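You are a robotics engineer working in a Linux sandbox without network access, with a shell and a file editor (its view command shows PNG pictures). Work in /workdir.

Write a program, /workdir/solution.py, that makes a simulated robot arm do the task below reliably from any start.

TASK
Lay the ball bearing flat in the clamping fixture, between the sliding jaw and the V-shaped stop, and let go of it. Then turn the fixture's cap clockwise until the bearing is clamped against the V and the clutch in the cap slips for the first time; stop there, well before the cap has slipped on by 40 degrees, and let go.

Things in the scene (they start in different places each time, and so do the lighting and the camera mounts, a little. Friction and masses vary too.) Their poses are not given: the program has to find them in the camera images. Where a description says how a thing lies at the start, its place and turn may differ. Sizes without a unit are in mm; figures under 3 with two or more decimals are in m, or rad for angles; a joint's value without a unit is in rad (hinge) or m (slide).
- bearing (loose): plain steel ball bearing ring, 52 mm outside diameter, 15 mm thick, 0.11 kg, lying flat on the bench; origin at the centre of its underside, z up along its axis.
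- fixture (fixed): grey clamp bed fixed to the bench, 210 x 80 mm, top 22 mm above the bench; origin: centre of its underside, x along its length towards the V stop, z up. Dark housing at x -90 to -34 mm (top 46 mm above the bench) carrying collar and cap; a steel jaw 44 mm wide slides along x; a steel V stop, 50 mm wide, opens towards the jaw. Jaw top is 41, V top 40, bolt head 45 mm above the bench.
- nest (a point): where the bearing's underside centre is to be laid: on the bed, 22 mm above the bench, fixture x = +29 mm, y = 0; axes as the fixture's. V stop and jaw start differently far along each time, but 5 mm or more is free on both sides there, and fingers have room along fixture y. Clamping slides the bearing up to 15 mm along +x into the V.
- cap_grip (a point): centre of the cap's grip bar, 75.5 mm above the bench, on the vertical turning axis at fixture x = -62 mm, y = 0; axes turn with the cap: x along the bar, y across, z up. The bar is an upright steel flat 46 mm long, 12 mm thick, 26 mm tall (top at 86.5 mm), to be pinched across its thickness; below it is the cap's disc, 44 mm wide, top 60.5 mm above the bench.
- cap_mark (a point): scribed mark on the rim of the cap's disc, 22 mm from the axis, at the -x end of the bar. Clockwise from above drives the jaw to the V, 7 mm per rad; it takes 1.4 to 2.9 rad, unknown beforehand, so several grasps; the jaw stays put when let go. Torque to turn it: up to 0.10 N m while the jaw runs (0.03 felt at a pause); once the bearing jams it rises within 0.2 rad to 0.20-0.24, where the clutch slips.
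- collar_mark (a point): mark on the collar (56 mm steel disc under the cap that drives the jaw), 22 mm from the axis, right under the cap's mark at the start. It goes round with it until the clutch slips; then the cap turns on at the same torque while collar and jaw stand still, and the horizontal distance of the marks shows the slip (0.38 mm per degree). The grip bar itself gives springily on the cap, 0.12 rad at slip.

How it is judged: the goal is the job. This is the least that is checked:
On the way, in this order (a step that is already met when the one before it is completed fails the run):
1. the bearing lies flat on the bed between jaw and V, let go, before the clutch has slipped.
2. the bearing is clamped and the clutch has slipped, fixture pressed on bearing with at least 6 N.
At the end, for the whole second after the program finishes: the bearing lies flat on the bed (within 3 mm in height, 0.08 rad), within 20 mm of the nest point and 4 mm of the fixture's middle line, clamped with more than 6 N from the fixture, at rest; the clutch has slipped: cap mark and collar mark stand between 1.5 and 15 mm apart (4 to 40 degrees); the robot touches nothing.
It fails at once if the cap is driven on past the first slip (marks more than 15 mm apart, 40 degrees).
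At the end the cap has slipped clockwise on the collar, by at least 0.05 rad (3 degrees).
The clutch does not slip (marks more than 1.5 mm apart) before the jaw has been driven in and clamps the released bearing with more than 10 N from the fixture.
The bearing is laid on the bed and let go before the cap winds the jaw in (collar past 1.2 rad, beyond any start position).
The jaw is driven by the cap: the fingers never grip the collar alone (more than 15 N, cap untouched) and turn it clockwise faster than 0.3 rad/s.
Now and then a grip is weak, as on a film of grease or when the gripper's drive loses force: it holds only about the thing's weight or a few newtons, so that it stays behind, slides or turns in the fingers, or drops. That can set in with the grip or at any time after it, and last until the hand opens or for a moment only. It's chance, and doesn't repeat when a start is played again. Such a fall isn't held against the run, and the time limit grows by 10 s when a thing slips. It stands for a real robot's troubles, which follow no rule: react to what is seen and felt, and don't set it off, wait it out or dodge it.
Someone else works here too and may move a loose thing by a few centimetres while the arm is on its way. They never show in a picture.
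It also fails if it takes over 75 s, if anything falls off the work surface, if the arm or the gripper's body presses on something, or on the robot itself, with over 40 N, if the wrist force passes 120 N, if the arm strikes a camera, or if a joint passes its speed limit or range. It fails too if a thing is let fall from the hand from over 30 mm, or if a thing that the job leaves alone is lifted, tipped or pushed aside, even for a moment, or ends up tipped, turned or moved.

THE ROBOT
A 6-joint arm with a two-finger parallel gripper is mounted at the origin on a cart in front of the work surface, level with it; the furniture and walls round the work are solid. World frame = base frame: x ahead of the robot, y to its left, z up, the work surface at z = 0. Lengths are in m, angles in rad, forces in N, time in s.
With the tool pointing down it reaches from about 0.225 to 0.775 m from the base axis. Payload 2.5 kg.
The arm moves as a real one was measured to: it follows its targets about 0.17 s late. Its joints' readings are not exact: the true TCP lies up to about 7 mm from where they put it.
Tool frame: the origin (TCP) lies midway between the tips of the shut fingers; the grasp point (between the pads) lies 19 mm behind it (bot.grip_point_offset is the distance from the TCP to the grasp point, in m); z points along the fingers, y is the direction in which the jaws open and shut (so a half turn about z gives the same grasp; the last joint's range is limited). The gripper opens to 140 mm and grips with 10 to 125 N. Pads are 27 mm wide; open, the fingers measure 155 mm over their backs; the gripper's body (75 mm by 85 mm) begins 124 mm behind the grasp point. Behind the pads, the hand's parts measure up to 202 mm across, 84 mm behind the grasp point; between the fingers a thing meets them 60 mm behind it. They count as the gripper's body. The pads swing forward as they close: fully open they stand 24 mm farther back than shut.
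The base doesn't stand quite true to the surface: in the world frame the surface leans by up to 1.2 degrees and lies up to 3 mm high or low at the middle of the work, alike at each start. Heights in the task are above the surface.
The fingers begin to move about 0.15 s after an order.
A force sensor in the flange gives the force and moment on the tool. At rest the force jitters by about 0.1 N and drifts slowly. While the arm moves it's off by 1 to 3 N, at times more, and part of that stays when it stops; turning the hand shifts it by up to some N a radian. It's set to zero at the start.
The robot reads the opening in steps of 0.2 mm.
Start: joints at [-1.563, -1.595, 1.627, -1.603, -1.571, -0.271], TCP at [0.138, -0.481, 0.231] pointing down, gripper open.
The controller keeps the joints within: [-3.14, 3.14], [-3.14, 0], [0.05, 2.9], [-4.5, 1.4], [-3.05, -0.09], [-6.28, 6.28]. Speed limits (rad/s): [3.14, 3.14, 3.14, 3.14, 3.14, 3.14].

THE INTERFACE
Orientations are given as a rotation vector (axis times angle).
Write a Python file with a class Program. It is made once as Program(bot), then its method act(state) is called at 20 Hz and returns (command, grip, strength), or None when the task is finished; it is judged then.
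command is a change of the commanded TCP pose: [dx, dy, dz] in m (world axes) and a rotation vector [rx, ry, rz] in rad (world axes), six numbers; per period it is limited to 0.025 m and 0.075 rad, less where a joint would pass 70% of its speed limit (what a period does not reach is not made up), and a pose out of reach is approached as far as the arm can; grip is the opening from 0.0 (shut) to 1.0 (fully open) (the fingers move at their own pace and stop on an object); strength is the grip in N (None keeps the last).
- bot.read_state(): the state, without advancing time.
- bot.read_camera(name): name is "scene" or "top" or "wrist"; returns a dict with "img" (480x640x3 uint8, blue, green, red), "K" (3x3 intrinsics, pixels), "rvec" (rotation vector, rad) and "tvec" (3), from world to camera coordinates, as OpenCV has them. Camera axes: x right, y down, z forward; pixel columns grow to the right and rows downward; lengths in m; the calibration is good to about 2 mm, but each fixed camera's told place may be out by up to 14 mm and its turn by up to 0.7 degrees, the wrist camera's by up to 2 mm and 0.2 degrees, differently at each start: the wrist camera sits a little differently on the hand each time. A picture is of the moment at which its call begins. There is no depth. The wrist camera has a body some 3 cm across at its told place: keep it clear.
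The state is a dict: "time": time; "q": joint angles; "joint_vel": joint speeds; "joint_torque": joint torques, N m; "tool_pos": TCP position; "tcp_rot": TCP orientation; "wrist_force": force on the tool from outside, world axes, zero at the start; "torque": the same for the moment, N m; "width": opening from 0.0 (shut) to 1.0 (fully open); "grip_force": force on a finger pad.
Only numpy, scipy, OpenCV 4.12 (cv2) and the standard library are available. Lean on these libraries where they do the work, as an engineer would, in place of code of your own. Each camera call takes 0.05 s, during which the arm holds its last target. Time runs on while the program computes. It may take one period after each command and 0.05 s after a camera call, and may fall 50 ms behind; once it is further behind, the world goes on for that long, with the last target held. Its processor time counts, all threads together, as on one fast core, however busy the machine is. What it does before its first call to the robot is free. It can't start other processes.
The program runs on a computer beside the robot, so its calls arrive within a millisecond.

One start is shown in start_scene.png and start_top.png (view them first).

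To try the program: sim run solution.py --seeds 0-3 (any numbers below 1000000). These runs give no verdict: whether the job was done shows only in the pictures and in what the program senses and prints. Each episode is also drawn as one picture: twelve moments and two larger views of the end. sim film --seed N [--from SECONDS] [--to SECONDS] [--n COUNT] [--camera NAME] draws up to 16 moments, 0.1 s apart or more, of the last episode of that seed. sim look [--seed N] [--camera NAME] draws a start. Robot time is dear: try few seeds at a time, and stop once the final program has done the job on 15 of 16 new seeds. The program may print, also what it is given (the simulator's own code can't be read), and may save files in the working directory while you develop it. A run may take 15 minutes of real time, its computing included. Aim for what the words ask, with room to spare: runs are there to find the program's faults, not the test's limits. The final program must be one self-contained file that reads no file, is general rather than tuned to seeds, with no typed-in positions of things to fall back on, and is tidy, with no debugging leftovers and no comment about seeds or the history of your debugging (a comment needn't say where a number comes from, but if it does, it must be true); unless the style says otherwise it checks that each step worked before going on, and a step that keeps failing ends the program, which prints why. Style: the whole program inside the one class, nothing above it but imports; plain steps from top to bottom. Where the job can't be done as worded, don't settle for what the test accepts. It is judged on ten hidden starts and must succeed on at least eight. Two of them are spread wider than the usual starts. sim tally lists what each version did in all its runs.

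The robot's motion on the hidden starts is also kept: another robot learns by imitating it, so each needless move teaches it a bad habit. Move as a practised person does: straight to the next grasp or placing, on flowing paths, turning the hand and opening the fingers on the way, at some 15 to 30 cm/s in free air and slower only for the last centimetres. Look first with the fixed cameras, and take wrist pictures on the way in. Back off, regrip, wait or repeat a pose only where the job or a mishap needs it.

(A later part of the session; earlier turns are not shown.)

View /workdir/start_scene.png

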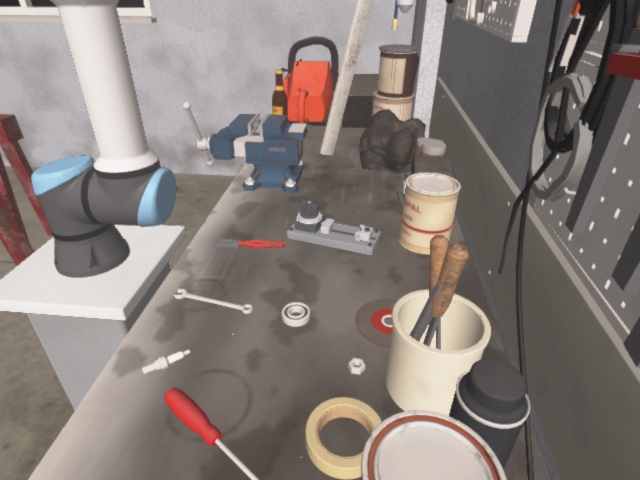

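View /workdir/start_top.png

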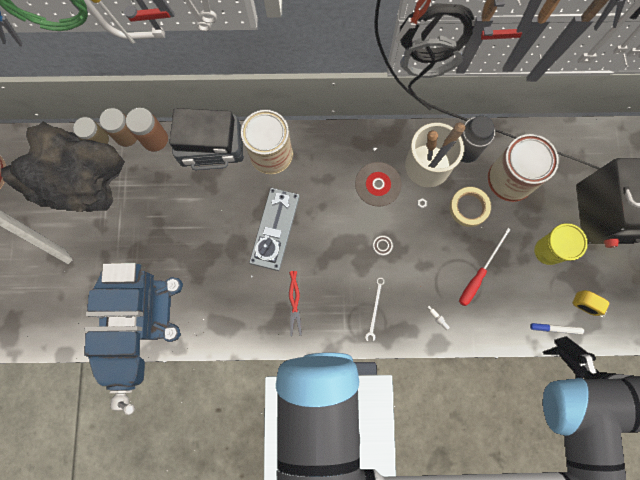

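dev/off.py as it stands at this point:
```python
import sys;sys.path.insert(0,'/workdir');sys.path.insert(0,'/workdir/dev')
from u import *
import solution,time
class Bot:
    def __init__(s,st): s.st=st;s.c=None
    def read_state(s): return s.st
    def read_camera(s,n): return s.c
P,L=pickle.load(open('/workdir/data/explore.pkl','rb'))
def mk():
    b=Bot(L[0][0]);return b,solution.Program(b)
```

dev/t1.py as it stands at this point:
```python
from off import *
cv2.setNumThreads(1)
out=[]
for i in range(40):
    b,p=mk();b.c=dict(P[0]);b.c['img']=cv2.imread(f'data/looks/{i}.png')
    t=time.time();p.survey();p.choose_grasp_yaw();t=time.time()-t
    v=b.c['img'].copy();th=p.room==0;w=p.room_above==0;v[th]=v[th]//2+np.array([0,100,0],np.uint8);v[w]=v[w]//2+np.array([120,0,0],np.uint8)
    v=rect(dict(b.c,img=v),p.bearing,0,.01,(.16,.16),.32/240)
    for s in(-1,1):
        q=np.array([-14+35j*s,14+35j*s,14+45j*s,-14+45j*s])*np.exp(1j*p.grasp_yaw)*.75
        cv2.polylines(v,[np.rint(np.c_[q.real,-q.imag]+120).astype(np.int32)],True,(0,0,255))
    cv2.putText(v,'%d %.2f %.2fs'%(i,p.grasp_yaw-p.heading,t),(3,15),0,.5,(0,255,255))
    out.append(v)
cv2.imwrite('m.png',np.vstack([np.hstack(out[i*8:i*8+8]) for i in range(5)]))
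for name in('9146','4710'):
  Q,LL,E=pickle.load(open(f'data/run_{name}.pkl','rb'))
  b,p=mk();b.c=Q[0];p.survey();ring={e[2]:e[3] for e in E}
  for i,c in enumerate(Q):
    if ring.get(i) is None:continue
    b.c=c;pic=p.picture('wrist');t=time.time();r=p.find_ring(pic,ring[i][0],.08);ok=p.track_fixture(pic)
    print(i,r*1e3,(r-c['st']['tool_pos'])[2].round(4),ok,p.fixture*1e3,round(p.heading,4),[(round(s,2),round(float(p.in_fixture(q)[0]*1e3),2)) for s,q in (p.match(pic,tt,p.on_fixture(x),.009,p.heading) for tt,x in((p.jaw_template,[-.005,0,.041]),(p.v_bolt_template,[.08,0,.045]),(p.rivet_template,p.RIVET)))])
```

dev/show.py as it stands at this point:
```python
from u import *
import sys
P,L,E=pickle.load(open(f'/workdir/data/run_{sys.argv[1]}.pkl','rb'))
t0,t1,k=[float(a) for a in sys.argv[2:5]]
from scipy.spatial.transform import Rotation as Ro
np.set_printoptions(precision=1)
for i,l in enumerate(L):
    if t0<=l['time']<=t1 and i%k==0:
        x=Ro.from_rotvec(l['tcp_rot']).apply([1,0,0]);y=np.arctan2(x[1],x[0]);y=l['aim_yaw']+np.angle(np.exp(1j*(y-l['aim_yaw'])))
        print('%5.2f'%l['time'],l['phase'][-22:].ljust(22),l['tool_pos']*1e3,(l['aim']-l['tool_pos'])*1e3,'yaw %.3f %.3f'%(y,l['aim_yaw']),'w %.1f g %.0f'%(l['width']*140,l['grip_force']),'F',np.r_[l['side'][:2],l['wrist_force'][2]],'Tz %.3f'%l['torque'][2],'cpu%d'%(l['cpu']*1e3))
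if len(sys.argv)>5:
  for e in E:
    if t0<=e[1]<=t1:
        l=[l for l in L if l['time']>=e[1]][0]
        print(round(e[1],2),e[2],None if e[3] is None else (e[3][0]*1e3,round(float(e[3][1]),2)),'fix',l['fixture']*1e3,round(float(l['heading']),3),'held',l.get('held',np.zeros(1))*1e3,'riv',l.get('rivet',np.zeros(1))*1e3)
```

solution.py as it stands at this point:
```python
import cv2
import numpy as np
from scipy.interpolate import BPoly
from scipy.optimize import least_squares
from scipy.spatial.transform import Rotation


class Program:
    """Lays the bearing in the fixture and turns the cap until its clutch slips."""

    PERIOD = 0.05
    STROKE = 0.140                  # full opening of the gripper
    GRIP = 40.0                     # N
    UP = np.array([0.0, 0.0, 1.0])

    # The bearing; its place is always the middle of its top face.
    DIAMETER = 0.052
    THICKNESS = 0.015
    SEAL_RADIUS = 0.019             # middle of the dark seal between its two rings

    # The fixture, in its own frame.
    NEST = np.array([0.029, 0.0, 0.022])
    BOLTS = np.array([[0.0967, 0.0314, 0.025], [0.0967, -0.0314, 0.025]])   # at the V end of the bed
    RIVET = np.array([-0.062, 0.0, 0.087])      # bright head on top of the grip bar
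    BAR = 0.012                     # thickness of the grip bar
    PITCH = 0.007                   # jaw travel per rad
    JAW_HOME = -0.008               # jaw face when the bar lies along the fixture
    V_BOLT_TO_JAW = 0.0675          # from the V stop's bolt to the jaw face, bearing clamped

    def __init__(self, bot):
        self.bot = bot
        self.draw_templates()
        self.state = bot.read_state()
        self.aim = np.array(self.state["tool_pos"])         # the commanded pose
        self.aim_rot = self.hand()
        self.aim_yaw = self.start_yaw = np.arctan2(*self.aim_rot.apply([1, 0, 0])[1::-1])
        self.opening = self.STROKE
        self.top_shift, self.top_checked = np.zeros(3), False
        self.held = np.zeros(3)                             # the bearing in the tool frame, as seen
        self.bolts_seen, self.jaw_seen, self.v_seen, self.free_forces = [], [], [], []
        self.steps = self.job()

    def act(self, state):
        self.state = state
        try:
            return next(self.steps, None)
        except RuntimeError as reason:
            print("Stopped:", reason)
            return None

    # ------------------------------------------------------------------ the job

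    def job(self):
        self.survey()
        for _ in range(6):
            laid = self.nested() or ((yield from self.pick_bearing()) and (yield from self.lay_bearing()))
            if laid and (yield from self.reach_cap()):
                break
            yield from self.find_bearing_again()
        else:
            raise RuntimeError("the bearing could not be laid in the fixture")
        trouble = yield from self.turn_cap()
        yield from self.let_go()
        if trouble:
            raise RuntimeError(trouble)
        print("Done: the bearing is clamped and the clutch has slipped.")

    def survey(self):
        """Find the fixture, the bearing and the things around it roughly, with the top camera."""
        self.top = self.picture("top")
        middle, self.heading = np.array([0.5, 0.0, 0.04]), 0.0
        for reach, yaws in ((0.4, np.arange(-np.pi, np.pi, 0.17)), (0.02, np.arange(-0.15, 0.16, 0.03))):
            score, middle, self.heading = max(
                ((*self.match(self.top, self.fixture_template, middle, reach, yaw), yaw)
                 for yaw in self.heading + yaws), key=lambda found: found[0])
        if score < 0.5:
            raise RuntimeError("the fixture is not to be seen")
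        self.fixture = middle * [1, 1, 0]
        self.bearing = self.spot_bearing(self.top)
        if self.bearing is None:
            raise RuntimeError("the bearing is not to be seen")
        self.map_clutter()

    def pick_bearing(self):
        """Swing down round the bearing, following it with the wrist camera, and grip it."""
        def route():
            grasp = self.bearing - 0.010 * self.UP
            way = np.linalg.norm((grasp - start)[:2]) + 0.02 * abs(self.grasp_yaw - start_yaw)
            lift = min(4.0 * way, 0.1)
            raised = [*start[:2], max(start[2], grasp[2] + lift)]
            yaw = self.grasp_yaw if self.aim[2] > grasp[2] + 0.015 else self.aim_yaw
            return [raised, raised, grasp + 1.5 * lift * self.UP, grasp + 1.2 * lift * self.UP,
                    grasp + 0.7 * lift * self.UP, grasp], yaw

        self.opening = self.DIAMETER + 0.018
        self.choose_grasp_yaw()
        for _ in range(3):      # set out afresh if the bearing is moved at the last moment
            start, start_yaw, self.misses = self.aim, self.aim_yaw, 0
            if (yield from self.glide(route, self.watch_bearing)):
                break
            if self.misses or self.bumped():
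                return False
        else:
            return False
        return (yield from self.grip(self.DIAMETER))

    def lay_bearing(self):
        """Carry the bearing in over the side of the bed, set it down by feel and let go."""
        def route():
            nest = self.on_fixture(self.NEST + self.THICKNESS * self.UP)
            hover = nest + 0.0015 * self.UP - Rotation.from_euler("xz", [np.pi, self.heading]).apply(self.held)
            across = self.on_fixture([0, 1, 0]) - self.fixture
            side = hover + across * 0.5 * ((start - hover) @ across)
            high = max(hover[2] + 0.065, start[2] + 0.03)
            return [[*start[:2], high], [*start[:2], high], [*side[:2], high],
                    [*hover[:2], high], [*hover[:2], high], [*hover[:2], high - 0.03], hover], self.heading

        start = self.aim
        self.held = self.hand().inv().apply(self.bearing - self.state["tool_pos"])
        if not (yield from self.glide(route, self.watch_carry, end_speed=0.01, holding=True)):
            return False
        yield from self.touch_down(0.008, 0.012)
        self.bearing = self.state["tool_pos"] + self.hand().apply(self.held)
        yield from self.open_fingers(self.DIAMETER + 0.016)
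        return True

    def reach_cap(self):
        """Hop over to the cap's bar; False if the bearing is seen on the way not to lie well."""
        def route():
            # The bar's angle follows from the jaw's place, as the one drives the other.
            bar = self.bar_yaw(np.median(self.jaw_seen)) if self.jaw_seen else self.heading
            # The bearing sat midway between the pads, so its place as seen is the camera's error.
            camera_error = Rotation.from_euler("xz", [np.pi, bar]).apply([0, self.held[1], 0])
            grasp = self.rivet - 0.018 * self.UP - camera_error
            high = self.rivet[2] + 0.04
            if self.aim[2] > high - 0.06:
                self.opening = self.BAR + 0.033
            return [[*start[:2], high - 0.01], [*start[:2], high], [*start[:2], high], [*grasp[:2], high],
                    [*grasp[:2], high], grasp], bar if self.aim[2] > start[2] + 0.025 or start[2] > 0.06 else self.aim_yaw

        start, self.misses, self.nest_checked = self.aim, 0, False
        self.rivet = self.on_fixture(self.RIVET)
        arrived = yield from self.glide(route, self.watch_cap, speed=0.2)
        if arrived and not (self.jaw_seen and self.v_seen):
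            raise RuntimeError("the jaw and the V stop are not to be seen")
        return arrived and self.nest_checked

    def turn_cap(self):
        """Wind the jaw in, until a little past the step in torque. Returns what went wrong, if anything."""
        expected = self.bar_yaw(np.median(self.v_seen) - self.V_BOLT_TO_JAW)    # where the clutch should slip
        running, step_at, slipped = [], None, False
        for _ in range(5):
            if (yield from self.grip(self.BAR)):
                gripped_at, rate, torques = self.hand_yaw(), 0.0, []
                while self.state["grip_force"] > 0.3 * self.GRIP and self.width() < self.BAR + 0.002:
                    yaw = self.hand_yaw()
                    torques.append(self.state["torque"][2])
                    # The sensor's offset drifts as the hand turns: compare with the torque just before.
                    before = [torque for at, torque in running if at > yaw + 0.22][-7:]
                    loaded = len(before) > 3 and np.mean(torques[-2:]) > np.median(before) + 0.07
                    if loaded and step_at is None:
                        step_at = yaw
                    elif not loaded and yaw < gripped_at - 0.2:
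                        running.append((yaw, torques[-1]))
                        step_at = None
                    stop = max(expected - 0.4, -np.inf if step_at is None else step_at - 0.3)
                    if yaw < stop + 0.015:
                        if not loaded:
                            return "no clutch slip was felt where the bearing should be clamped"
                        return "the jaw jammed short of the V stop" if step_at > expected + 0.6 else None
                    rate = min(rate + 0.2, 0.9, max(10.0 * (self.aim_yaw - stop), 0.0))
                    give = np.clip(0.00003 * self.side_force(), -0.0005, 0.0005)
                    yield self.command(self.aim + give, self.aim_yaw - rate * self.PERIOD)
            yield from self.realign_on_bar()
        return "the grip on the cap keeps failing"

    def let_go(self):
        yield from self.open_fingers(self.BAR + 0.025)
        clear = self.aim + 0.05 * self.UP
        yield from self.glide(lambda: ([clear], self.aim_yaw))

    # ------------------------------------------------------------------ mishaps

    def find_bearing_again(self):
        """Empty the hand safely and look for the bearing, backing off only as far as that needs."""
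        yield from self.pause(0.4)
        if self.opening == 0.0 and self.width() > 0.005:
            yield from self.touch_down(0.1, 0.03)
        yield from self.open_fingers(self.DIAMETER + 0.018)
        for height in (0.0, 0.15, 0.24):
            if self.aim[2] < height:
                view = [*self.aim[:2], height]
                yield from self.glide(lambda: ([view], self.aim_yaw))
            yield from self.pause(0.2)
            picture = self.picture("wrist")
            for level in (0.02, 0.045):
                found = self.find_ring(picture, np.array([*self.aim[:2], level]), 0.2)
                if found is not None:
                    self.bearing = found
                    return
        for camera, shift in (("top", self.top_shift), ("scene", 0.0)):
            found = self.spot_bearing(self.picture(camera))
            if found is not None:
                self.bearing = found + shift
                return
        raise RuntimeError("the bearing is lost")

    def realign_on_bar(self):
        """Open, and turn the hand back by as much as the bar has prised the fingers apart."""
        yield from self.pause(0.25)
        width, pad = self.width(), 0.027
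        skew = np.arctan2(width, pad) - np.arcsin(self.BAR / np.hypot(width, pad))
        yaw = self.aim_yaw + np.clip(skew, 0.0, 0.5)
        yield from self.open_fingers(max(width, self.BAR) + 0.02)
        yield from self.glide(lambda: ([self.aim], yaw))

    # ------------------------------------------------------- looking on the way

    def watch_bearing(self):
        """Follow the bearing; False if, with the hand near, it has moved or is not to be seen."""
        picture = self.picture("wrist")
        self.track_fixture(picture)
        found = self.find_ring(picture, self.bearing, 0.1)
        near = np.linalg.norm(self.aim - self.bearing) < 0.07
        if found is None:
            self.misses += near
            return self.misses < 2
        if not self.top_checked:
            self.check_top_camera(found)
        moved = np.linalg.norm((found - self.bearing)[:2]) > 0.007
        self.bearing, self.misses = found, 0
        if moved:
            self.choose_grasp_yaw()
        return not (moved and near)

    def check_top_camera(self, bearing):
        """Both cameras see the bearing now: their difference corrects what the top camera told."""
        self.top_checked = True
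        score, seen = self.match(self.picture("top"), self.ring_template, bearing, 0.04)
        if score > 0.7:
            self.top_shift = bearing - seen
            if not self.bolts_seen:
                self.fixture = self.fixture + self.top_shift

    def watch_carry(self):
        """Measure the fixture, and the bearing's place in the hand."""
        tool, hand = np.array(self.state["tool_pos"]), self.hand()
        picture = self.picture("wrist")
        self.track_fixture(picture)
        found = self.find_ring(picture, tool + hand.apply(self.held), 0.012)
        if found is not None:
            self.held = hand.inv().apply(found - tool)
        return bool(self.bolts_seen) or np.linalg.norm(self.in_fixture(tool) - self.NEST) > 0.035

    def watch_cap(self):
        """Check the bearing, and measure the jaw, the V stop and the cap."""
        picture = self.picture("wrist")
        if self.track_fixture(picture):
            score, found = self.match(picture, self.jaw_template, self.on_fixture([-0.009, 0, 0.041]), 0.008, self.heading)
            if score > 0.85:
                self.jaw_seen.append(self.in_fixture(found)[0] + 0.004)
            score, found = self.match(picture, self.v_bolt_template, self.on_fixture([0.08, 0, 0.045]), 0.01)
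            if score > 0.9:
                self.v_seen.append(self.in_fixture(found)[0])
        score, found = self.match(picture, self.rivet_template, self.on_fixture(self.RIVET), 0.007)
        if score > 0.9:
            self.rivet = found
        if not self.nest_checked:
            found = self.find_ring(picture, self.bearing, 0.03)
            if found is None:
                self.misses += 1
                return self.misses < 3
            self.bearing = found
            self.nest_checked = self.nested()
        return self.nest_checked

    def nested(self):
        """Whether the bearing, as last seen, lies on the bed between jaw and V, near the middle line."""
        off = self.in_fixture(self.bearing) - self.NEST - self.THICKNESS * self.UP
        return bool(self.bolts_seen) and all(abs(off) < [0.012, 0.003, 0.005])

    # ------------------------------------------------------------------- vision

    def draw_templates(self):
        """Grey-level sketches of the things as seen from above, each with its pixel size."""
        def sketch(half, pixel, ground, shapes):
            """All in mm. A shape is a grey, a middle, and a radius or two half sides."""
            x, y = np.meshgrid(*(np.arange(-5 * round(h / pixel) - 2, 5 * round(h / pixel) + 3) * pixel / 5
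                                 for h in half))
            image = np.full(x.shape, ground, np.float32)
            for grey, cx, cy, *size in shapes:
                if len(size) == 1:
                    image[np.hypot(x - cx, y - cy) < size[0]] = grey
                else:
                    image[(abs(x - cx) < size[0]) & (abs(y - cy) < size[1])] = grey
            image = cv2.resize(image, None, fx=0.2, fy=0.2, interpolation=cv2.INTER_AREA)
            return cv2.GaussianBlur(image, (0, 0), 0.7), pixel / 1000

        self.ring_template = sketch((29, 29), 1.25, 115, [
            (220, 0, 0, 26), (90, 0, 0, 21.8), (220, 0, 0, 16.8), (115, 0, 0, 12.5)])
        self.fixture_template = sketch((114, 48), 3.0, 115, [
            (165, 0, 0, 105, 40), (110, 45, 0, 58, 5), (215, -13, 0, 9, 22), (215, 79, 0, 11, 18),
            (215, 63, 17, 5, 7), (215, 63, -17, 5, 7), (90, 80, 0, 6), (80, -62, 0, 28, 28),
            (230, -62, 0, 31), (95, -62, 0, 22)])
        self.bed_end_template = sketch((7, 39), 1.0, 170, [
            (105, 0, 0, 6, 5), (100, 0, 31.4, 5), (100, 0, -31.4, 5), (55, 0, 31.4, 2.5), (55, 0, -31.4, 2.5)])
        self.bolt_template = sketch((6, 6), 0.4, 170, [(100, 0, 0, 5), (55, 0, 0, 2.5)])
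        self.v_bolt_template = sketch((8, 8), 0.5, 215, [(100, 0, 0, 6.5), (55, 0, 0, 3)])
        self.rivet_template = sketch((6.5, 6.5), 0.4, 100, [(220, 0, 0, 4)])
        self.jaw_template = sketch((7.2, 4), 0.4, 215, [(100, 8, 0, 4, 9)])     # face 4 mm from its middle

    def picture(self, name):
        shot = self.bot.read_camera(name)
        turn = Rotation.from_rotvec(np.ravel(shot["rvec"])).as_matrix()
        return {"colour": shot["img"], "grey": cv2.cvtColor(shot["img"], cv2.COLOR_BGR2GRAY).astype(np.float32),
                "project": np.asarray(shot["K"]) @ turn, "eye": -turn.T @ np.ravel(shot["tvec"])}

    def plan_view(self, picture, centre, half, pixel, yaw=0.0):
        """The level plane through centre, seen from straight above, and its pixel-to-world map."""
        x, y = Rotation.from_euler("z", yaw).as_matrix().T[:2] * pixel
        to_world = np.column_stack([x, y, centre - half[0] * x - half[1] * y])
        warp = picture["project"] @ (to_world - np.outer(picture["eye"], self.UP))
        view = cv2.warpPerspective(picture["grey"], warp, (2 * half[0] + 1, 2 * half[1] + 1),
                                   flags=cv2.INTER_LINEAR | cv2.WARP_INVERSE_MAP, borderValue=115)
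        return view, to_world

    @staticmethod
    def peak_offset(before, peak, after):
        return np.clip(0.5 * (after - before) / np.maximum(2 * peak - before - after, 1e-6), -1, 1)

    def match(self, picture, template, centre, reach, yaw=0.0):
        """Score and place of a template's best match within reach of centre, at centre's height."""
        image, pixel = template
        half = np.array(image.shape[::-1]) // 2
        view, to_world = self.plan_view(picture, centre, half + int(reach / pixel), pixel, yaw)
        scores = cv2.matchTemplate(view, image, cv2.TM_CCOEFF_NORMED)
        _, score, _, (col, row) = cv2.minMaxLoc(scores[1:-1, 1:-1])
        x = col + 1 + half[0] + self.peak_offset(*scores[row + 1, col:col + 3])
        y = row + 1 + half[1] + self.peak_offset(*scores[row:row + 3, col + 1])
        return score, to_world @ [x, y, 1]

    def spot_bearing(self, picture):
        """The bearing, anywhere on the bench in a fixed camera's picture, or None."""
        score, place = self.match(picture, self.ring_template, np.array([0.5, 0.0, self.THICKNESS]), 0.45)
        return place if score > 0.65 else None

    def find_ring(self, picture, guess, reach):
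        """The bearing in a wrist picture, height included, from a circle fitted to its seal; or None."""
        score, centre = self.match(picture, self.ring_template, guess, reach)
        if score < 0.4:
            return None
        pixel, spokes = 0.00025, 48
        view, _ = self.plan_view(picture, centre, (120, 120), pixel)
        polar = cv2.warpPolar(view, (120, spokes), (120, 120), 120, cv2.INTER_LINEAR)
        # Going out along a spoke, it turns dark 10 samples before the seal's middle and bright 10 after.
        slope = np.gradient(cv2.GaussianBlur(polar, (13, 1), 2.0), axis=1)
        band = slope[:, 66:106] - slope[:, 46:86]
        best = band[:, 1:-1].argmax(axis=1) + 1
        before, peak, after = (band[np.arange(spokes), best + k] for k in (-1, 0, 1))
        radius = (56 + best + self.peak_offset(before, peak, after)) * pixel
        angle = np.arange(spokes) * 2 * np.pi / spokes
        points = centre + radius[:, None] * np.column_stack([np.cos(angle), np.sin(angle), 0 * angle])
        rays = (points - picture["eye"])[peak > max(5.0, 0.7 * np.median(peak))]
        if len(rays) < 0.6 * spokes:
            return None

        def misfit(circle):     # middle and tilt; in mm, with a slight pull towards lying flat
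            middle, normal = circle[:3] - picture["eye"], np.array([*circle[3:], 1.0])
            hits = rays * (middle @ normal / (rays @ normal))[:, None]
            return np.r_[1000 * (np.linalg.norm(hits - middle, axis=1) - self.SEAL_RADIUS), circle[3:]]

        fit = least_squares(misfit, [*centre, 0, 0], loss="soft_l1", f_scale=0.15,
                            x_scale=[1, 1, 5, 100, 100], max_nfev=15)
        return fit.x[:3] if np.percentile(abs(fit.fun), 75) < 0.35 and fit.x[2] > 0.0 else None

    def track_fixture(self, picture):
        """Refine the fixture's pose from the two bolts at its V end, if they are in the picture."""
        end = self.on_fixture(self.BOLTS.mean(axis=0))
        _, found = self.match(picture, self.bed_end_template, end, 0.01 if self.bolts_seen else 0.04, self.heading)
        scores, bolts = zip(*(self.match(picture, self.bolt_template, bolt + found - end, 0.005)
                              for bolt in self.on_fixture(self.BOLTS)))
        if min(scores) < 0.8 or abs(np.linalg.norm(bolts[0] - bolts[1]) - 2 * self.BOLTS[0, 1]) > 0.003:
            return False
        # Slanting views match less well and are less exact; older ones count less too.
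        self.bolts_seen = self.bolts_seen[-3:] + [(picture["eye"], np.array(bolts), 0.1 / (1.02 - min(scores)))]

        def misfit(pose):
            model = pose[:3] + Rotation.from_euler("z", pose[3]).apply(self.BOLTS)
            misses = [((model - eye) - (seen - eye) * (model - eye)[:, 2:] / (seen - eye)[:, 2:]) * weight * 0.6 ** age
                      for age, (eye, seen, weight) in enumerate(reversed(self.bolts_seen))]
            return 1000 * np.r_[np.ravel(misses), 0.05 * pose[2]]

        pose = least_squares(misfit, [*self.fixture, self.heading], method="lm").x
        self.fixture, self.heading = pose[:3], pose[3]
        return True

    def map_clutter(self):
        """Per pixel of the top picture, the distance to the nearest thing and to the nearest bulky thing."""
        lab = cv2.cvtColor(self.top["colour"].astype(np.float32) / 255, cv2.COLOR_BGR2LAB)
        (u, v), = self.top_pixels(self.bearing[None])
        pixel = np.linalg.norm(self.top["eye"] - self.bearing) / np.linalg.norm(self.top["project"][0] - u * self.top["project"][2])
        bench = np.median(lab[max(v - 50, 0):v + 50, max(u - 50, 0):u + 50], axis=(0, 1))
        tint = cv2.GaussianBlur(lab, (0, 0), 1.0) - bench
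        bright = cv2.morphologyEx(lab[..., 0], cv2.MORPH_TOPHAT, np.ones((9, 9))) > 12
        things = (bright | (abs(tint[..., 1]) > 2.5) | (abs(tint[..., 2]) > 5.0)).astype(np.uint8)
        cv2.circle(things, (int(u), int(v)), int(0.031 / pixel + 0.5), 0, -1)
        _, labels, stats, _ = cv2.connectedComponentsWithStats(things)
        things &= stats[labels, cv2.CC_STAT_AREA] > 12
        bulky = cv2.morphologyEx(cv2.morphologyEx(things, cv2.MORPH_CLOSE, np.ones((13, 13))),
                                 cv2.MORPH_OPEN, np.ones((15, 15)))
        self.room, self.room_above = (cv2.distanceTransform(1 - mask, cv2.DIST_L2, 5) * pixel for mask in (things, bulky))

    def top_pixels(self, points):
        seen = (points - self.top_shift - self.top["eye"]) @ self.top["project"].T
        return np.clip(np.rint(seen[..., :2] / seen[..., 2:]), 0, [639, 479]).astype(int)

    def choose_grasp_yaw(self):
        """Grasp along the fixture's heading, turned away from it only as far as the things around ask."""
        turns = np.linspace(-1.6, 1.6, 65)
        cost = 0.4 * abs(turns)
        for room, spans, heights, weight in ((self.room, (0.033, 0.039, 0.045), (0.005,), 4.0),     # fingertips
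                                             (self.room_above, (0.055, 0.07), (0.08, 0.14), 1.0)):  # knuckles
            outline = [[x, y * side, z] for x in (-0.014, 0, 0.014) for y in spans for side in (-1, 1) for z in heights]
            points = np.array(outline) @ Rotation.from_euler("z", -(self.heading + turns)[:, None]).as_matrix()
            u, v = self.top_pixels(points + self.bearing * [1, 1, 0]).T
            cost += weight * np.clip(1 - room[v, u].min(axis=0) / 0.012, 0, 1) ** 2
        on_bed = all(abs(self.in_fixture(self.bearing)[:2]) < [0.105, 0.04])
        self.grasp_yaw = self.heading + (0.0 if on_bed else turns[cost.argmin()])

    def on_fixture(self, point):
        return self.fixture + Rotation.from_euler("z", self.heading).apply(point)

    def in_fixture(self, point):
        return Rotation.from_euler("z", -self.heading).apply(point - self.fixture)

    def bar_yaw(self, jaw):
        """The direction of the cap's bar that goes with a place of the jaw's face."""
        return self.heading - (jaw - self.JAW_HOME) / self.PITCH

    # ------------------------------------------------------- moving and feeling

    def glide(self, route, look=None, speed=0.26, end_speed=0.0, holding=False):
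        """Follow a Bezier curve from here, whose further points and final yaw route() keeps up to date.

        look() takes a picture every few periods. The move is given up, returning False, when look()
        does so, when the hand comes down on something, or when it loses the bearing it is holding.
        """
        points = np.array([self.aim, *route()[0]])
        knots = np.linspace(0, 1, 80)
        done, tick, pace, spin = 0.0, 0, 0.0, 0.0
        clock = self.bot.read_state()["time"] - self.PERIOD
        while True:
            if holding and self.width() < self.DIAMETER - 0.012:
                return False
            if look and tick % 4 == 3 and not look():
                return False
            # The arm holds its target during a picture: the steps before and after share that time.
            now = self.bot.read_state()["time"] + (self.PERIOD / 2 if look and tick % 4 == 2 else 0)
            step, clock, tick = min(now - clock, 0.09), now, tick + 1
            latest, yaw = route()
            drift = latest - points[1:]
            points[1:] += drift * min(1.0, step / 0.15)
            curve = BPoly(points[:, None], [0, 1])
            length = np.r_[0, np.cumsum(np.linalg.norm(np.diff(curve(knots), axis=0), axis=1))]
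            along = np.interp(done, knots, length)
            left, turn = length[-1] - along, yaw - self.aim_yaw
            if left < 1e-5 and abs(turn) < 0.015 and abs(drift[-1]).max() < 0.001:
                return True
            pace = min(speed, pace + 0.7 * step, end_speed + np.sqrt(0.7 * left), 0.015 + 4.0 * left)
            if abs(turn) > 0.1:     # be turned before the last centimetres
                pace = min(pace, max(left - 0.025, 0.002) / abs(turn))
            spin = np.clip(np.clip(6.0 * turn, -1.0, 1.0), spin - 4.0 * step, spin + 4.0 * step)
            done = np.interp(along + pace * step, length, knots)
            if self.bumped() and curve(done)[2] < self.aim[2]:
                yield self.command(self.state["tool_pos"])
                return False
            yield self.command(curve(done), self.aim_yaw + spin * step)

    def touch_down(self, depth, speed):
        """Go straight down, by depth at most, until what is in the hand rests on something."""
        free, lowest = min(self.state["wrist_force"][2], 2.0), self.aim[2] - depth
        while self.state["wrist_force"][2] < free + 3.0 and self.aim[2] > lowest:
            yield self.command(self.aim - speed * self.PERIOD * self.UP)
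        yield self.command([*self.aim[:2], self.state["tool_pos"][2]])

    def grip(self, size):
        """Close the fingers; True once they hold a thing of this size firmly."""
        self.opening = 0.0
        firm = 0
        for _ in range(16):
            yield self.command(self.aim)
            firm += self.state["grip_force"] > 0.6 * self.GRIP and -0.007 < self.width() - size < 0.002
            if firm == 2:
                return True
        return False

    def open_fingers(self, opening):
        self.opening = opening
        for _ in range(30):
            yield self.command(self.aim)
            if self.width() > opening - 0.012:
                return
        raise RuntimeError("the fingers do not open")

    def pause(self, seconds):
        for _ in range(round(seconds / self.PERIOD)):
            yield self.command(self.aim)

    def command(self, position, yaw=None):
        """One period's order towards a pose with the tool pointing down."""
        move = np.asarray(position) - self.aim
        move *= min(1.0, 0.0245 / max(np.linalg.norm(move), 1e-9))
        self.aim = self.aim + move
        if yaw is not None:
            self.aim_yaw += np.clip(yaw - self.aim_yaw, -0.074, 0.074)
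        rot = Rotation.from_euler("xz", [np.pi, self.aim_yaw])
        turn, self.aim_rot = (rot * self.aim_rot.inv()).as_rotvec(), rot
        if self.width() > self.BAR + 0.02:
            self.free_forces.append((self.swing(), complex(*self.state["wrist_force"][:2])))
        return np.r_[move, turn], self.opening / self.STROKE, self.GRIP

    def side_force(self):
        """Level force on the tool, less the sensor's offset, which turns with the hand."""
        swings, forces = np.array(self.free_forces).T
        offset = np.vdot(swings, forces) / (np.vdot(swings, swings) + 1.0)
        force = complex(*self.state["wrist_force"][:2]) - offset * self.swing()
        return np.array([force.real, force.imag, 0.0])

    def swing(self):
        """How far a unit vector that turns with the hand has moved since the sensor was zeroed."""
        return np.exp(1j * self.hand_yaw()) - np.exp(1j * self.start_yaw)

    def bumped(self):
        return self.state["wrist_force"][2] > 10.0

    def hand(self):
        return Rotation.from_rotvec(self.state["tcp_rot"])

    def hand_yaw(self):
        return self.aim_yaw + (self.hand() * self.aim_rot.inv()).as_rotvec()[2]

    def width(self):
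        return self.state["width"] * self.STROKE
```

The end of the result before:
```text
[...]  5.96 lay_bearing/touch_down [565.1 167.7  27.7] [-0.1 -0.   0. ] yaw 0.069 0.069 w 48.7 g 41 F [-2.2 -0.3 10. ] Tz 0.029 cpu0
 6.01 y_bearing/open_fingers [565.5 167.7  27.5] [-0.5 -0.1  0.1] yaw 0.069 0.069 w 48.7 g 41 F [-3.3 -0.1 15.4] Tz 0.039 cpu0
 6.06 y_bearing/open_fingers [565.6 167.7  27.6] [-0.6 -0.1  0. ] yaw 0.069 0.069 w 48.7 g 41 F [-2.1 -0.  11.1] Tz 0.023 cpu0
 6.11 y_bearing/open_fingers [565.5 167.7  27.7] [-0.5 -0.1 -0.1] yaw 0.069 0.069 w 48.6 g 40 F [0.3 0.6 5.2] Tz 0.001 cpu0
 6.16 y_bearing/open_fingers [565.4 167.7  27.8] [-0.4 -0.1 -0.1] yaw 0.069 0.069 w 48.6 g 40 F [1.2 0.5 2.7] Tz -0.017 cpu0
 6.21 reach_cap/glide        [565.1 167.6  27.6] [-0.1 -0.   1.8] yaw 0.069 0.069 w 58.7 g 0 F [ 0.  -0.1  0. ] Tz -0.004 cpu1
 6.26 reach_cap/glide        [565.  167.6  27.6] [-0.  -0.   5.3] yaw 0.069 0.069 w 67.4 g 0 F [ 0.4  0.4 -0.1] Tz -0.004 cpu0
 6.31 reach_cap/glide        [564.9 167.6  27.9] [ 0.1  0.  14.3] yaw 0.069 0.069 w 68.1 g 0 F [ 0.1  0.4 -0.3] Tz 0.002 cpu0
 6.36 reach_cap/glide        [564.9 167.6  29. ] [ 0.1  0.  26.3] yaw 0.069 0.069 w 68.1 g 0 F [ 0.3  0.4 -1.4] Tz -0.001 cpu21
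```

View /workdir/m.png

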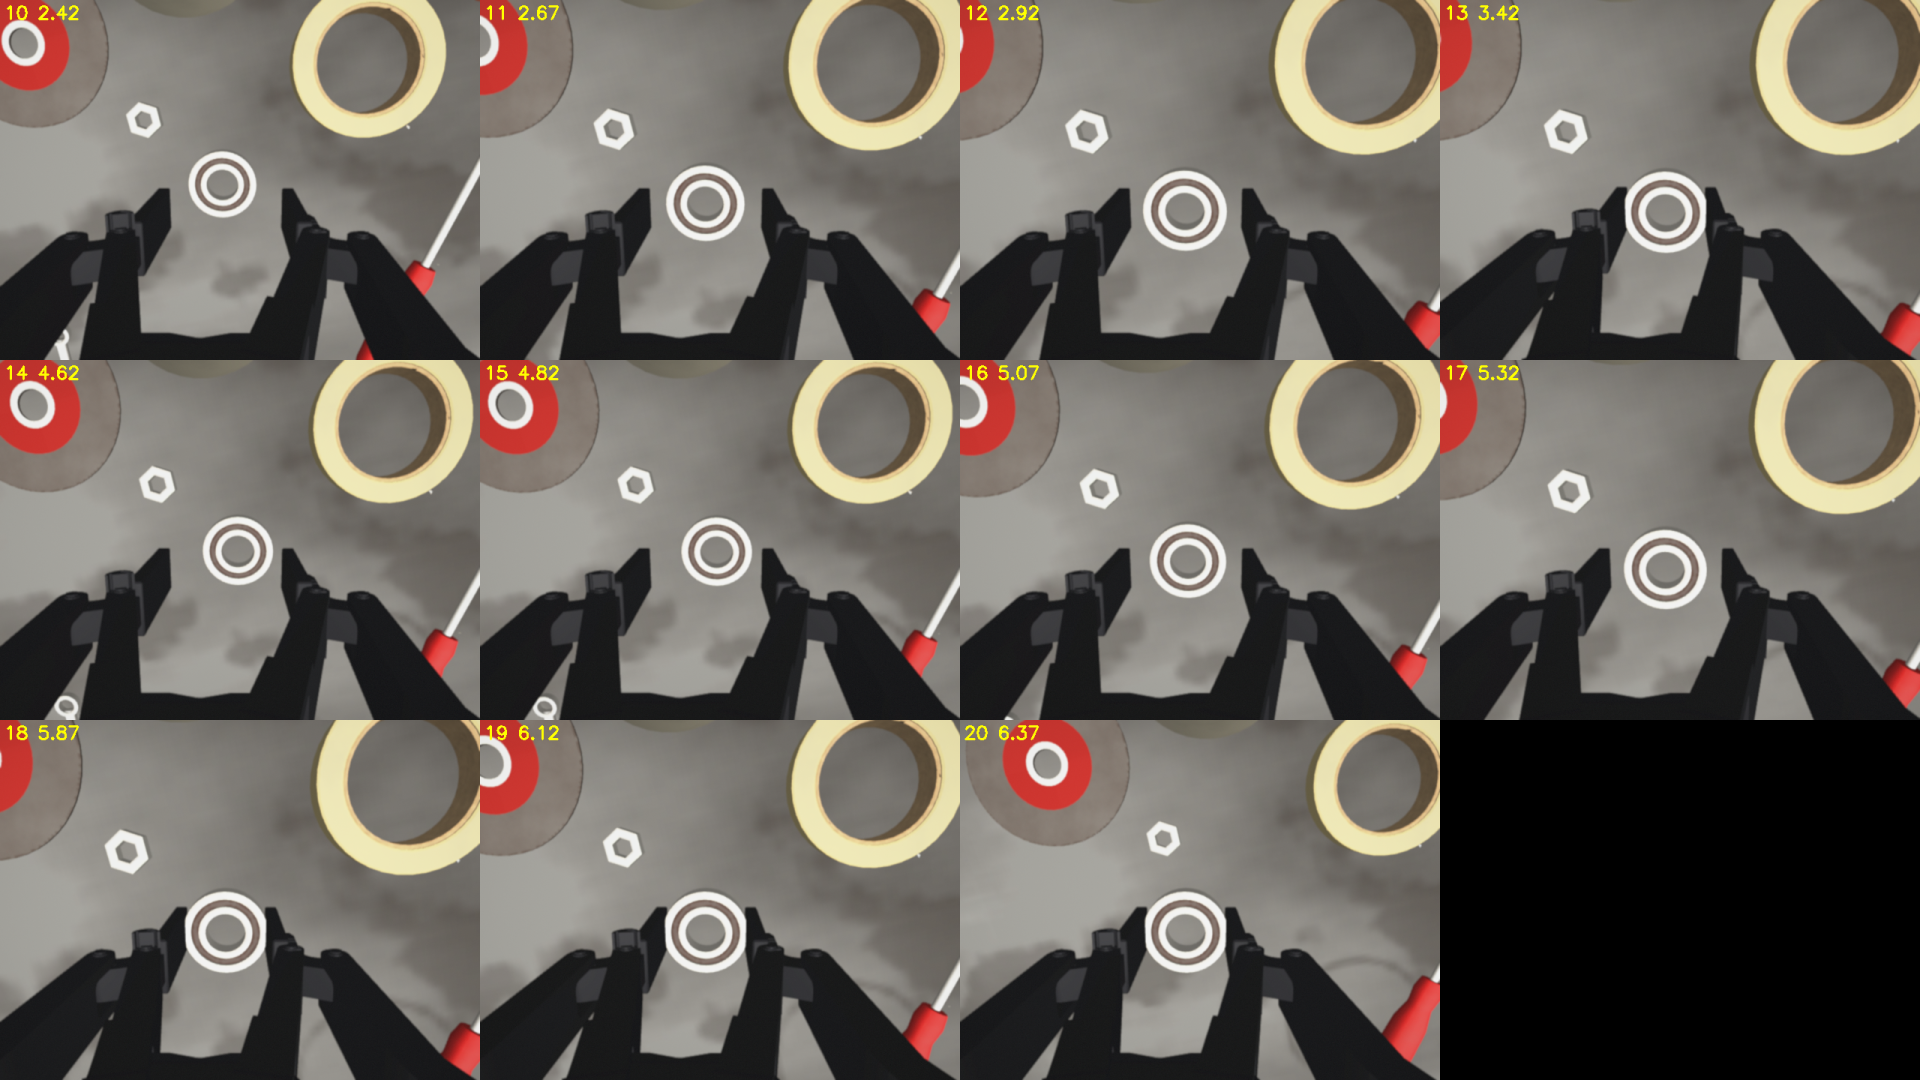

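```bash
cd /workdir; cat > dev/ed.py <<'E'
s=open('/workdir/solution.py').read()
def rep(a,b):
    global s
    assert s.count(a)==1,a
    s=s.replace(a,b)
def between(a,b,new):
    global s
    i=s.index(a);j=s.index(b,i);s=s[:i]+new+s[j:]
def save(): open('/workdir/solution.py','w').write(s)
E
cd dev; python3 - <<'E'
from ed import *
between("    def lay_bearing","    def reach_cap",'''    def lay_bearing(self):
        """Carry the bearing in over the side of the bed, set it down by feel and let go."""
        def route():
            nest = self.on_fixture(self.NEST + self.THICKNESS * self.UP)
            hover = nest + 0.001 * self.UP - self.pointing_down(self.heading).apply(self.held)
            side = self.on_fixture([self.NEST[0], 0.5 * y, 0])
            high = max(hover[2] + rise, start[2] + 0.03)
            return [[*start[:2], high], [*start[:2], high], [*side[:2], high],
                    [*hover[:2], high], [*hover[:2], high], [*hover[:2], high - 0.02], hover], self.heading

        start = self.aim
        x, y, _ = self.in_fixture(start)
        past_cap = np.linalg.norm(np.linspace([x, y], self.NEST[:2], 30) - self.RIVET[:2], axis=1).min()
        rise = 0.055 if past_cap > 0.07 else 0.11       # low, unless the cap is in the way
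        self.held = self.hand().inv().apply(self.bearing - self.state["tool_pos"])
        if not (yield from self.glide(route, self.watch_carry, end_speed=0.008, holding=True)):
            yield from self.pause(0.3)
            if self.width() > 0.005:                    # never open on a thing in mid-air
                yield from self.touch_down(0.12, 0.02)
            return False
        yield from self.touch_down(0.008, 0.01)
        self.bearing = self.state["tool_pos"] + self.hand().apply(self.held)
        yield from self.open_fingers(self.DIAMETER + 0.016)
        return True

''')
between("    def reach_cap","    def let_go",'''    def reach_cap(self):
        """Hop over to the cap's bar; False if the bearing is seen on the way not to lie well."""
        def route():
            bar = self.bar_yaw(np.median(self.jaw_seen)) if self.jaw_seen else self.heading
            # The bearing sat midway between the pads, so its place as seen there is the camera's error.
            grasp = self.rivet - 0.018 * self.UP - self.pointing_down(bar).apply([0, self.held[1], 0])
            high = self.rivet[2] + 0.04
            clear = self.aim[2] > self.fixture[2] + 0.055       # of the bearing, the jaw and the V stop
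            if clear:
                self.opening = self.BAR + 0.033
            return [[*start[:2], high - 0.01], [*start[:2], high], [*start[:2], high], [*grasp[:2], high],
                    [*grasp[:2], high], grasp], bar if clear else self.aim_yaw

        start, self.misses, self.nest_checked = self.aim, 0, False
        self.rivet = self.on_fixture(self.RIVET)
        arrived = yield from self.glide(route, self.watch_cap, speed=0.2)
        if arrived and not (self.jaw_seen and self.v_seen):
            raise RuntimeError("the jaw and the V stop are not to be seen")
        return arrived and self.nest_checked

    def turn_cap(self):
        """Wind the jaw in, until a little past the step in torque. Returns what went wrong, if anything."""
        expected = self.bar_yaw(np.median(self.v_seen) - self.V_BOLT_TO_JAW)    # where the clutch should slip
        running, step_at = [], None
        for _ in range(5):
            firm = yield from self.grip(self.BAR)
            gripped_at, rate, torques = self.hand_yaw(), 0.0, []
            while firm:
                yaw = self.hand_yaw()
                torques.append(self.state["torque"][2])
                extra = np.mean(torques[-2:]) - self.running_torque(running, yaw, step_at)
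                if step_at is None and extra > 0.06:
                    step_at = yaw
                elif yaw < gripped_at - 0.2 and (step_at is None or extra < 0.03):
                    running.append((yaw, torques[-1]))
                    step_at = None
                stop = expected - 0.42 if step_at is None else max(expected - 0.42, step_at - 0.3)
                if yaw < stop + 0.02:
                    if step_at is None:
                        return "no slip of the clutch was felt where the bearing should be clamped"
                    return "the jaw jammed short of the V stop" if step_at > expected + 0.6 else None
                rate = min(rate + 0.2, 0.9, max(10.0 * (self.aim_yaw - stop), 0.0))
                give = np.clip(0.00003 * self.side_force(), -0.0005, 0.0005)    # settle on the cap's true axis
                yield self.command(self.aim + give, self.aim_yaw - rate * self.PERIOD)
                firm = self.state["grip_force"] > 0.3 * self.GRIP and self.width() < self.BAR + 0.002
            yield from self.realign_on_bar()
        return "the grip on the cap keeps failing"

''')
rep('''        """Empty the hand safely and look for the bearing, backing off only as far as that needs."""
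        yield from self.pause(0.4)
        if self.opening == 0.0 and self.width() > 0.005:
            yield from self.touch_down(0.1, 0.03)
''','''        """Open the hand and look for the bearing, backing off only as far as that needs."""
''')
rep('''            yield from self.pause(0.2)
            picture''','''            yield from self.pause(0.15)
            picture''')
rep('''    def side_force(self):''','''    @staticmethod
    def running_torque(running, yaw, step_at):
        """What the sensor would read with the jaw running freely; its offset drifts as the hand turns."""
        before = [sample for sample in running if sample[0] > (yaw if step_at is None else step_at) + 0.2][-16:]
        return np.polyval(np.polyfit(*np.transpose(before), 1), yaw) if len(before) >= 10 else np.inf

    def side_force(self):''')
rep('''rot = Rotation.from_euler("xz", [np.pi, self.aim_yaw])''','rot = self.pointing_down(self.aim_yaw)')
rep('''    def hand(self):''','''    @staticmethod
    def pointing_down(yaw):
        return Rotation.from_euler("xz", [np.pi, yaw])

    def hand(self):''')
between("        band = slope[","        if len(rays)",'''        fall, rise = -slope[:, 46:86], slope[:, 66:106]
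        spoke, best = np.arange(spokes), (fall + rise)[:, 1:-1].argmax(axis=1) + 1
        radius = pixel * (56 + best + self.peak_offset(*((fall + rise)[spoke, best + k] for k in (-1, 0, 1))))
        contrast = np.minimum(fall, rise)[spoke, best]
        angle = spoke * 2 * np.pi / spokes
        points = centre + radius[:, None] * np.column_stack([np.cos(angle), np.sin(angle), 0 * angle])
        rays = (points - picture["eye"])[contrast > max(2.5, 0.6 * np.median(contrast))]
''')
rep('''        cv2.circle(things, (int(u)''','''        bed = self.on_fixture([[x, y, 0.022] for x, y in ((0.105, 0.04), (0.105, -0.04), (-0.105, -0.04), (-0.105, 0.04))])
        cv2.fillConvexPoly(things, self.top_pixels(bed), 1)
        cv2.circle(things, (int(u)''')
rep("np.clip(np.rint(seen[..., :2] / seen[..., 2:]), 0, [639, 479]).astype(int)","np.clip(np.rint(seen[..., :2] / seen[..., 2:]), 0, [639, 479]).astype(np.int32)")
rep('''        """The direction of the cap's bar that goes with a place of the jaw's face."""''','''        """The direction of the cap's bar that goes with a place of the jaw's face, which it drives."""''')
save()
E
cd ..; sed -i 's/(e\[3\]\[0\]\*1e3,round(float(e\[3\]\[1\]),2))/e[3]*1e3/' dev/show.py
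cat > dev/t3.py <<'E'
from off import *
from scipy.spatial.transform import Rotation as Ro
def box(p,lo,hi): return np.linalg.norm(np.maximum(0,np.maximum(lo-p,p-hi)),axis=-1)
def cyl(p,r,z): return np.hypot(np.maximum(0,np.hypot(p[...,0]+.062,p[...,1])-r),np.maximum(0,p[...,2]-z))
a=np.linspace(0,6.28,24)
hand=np.array([[x,y*s,z] for x in(-.014,0,.014) for s in(-1,1) for y,z in((.026,0),(.037,0),(.044,.02),(.05,.04),(.07,.06),(.03,.02))]+[[.026*np.cos(t),.026*np.sin(t),-.0055] for t in a])
for y in (-.07,-.09,-.11,-.13,-.16,-.25,0):
  row=[]
  for x in (-.2,-.14,-.1,-.06,-.02,.03,.08,.14):
    if y==0 and abs(x)<.135: row.append('   -   ');continue
    st=dict(L[0][0]);y0=1.57 if y==-.07 else 0.
    st.update(tool_pos=np.array([x,y,.005]),tcp_rot=Ro.from_euler('xz',[np.pi,y0]).as_rotvec(),width=.35,time=0.,wrist_force=np.zeros(3))
    b=Bot(st);p=solution.Program(b);p.fixture=np.zeros(3);p.heading=0.;p.bearing=st['tool_pos']+[0,0,.0095]
    def look(): st['time']+=.05;return True
    p.watch_carry=look;g=p.lay_bearing();m=[9,9];pos=st['tool_pos'].copy();yw=y0
    for c in g:
        if g.gi_yieldfrom.gi_code.co_name!='glide':break
        st['time']+=.05;pos+=(p.aim-pos)*.45;yw+=(p.aim_yaw-yw)*.45
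        q=pos+Ro.from_euler('z',yw).apply(hand)
        m[0]=min(m[0],cyl(q,.024,.087).min(),cyl(q,.03,.056).min())
        m[1]=min(m[1],box(q,np.array([-.025,-.022,0]),np.array([-.002,.022,.041])).min(),box(q,np.array([.062,-.025,0]),np.array([.095,.025,.045])).min())
    row.append('%3.0f/%2.0f %.1f'%(m[0]*1e3,m[1]*1e3,st['time']))
  print(y,row)
for name in('9146','4710','6804','9272','0500','2291'):
  Q,LL,E=pickle.load(open(f'data/run_{name}.pkl','rb'))
  b,p=mk();miss=0;false=0
  for e in E:
    b.c=Q[e[2]];pic=p.picture('wrist')
    if e[3] is not None: miss+=p.find_ring(pic,e[3][0] if isinstance(e[3],tuple) else e[3],.03) is None
    for z in(.02,.045,.06): false+=p.find_ring(pic,np.r_[LL[-1]['rivet'][:2],z],.025) is not None
  print(name,'missed',miss,'cap taken for ring',false)
E
python3 dev/t3.py
```

```text
-0.07 [' 34/ 5 2.2', ' 29/ 5 2.2', ' 21/ 5 2.2', ' 14/ 5 2.2', ' 10/ 5 2.1', ' 24/ 5 2.1', ' 35/ 5 2.1', ' 35/ 5 2.1']
-0.09 [' 35/ 5 2.2', ' 35/ 5 2.1', '  7/ 5 2.0', '  0/ 5 1.8', ' 10/ 5 1.4', ' 35/ 5 1.3', ' 35/ 5 1.4', ' 35/ 5 1.5']
-0.11 [' 35/ 5 2.2', ' 35/ 5 2.1', ' 19/ 5 2.0', ' 14/ 4 1.5', ' 21/ 5 1.5', ' 35/ 5 1.5', ' 35/ 5 1.5', ' 35/ 5 1.6']
-0.13 [' 35/ 5 2.3', ' 35/ 5 2.1', ' 35/ 5 2.0', ' 27/ 5 1.6', ' 34/ 5 1.5', ' 35/ 5 1.5', ' 35/ 5 1.5', ' 35/ 5 1.6']
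-0.16 [' 35/ 5 2.3', ' 35/ 5 2.2', ' 26/ 5 1.8', ' 33/ 5 1.7', ' 34/ 5 1.6', ' 35/ 5 1.6', ' 35/ 5 1.6', ' 35/ 5 1.7']
-0.25 [' 35/ 5 2.5', ' 32/ 5 2.1', ' 33/ 5 2.0', ' 34/ 5 2.0', ' 35/ 5 2.0', ' 35/ 5 1.9', ' 35/ 5 2.0', ' 35/ 5 2.0']
0 [' 34/ 5 2.2', ' 11/ 5 2.0', '   -   ', '   -   ', '   -   ', '   -   ', '   -   ', ' 35/ 5 1.5']
9146 missed 0 cap taken for ring 0
4710 missed 0 cap taken for ring 0
6804 missed 0 cap taken for ring 0
9272 missed 0 cap taken for ring 0
0500 missed 0 cap taken for ring 0
2291 missed 0 cap taken for ring 0
```

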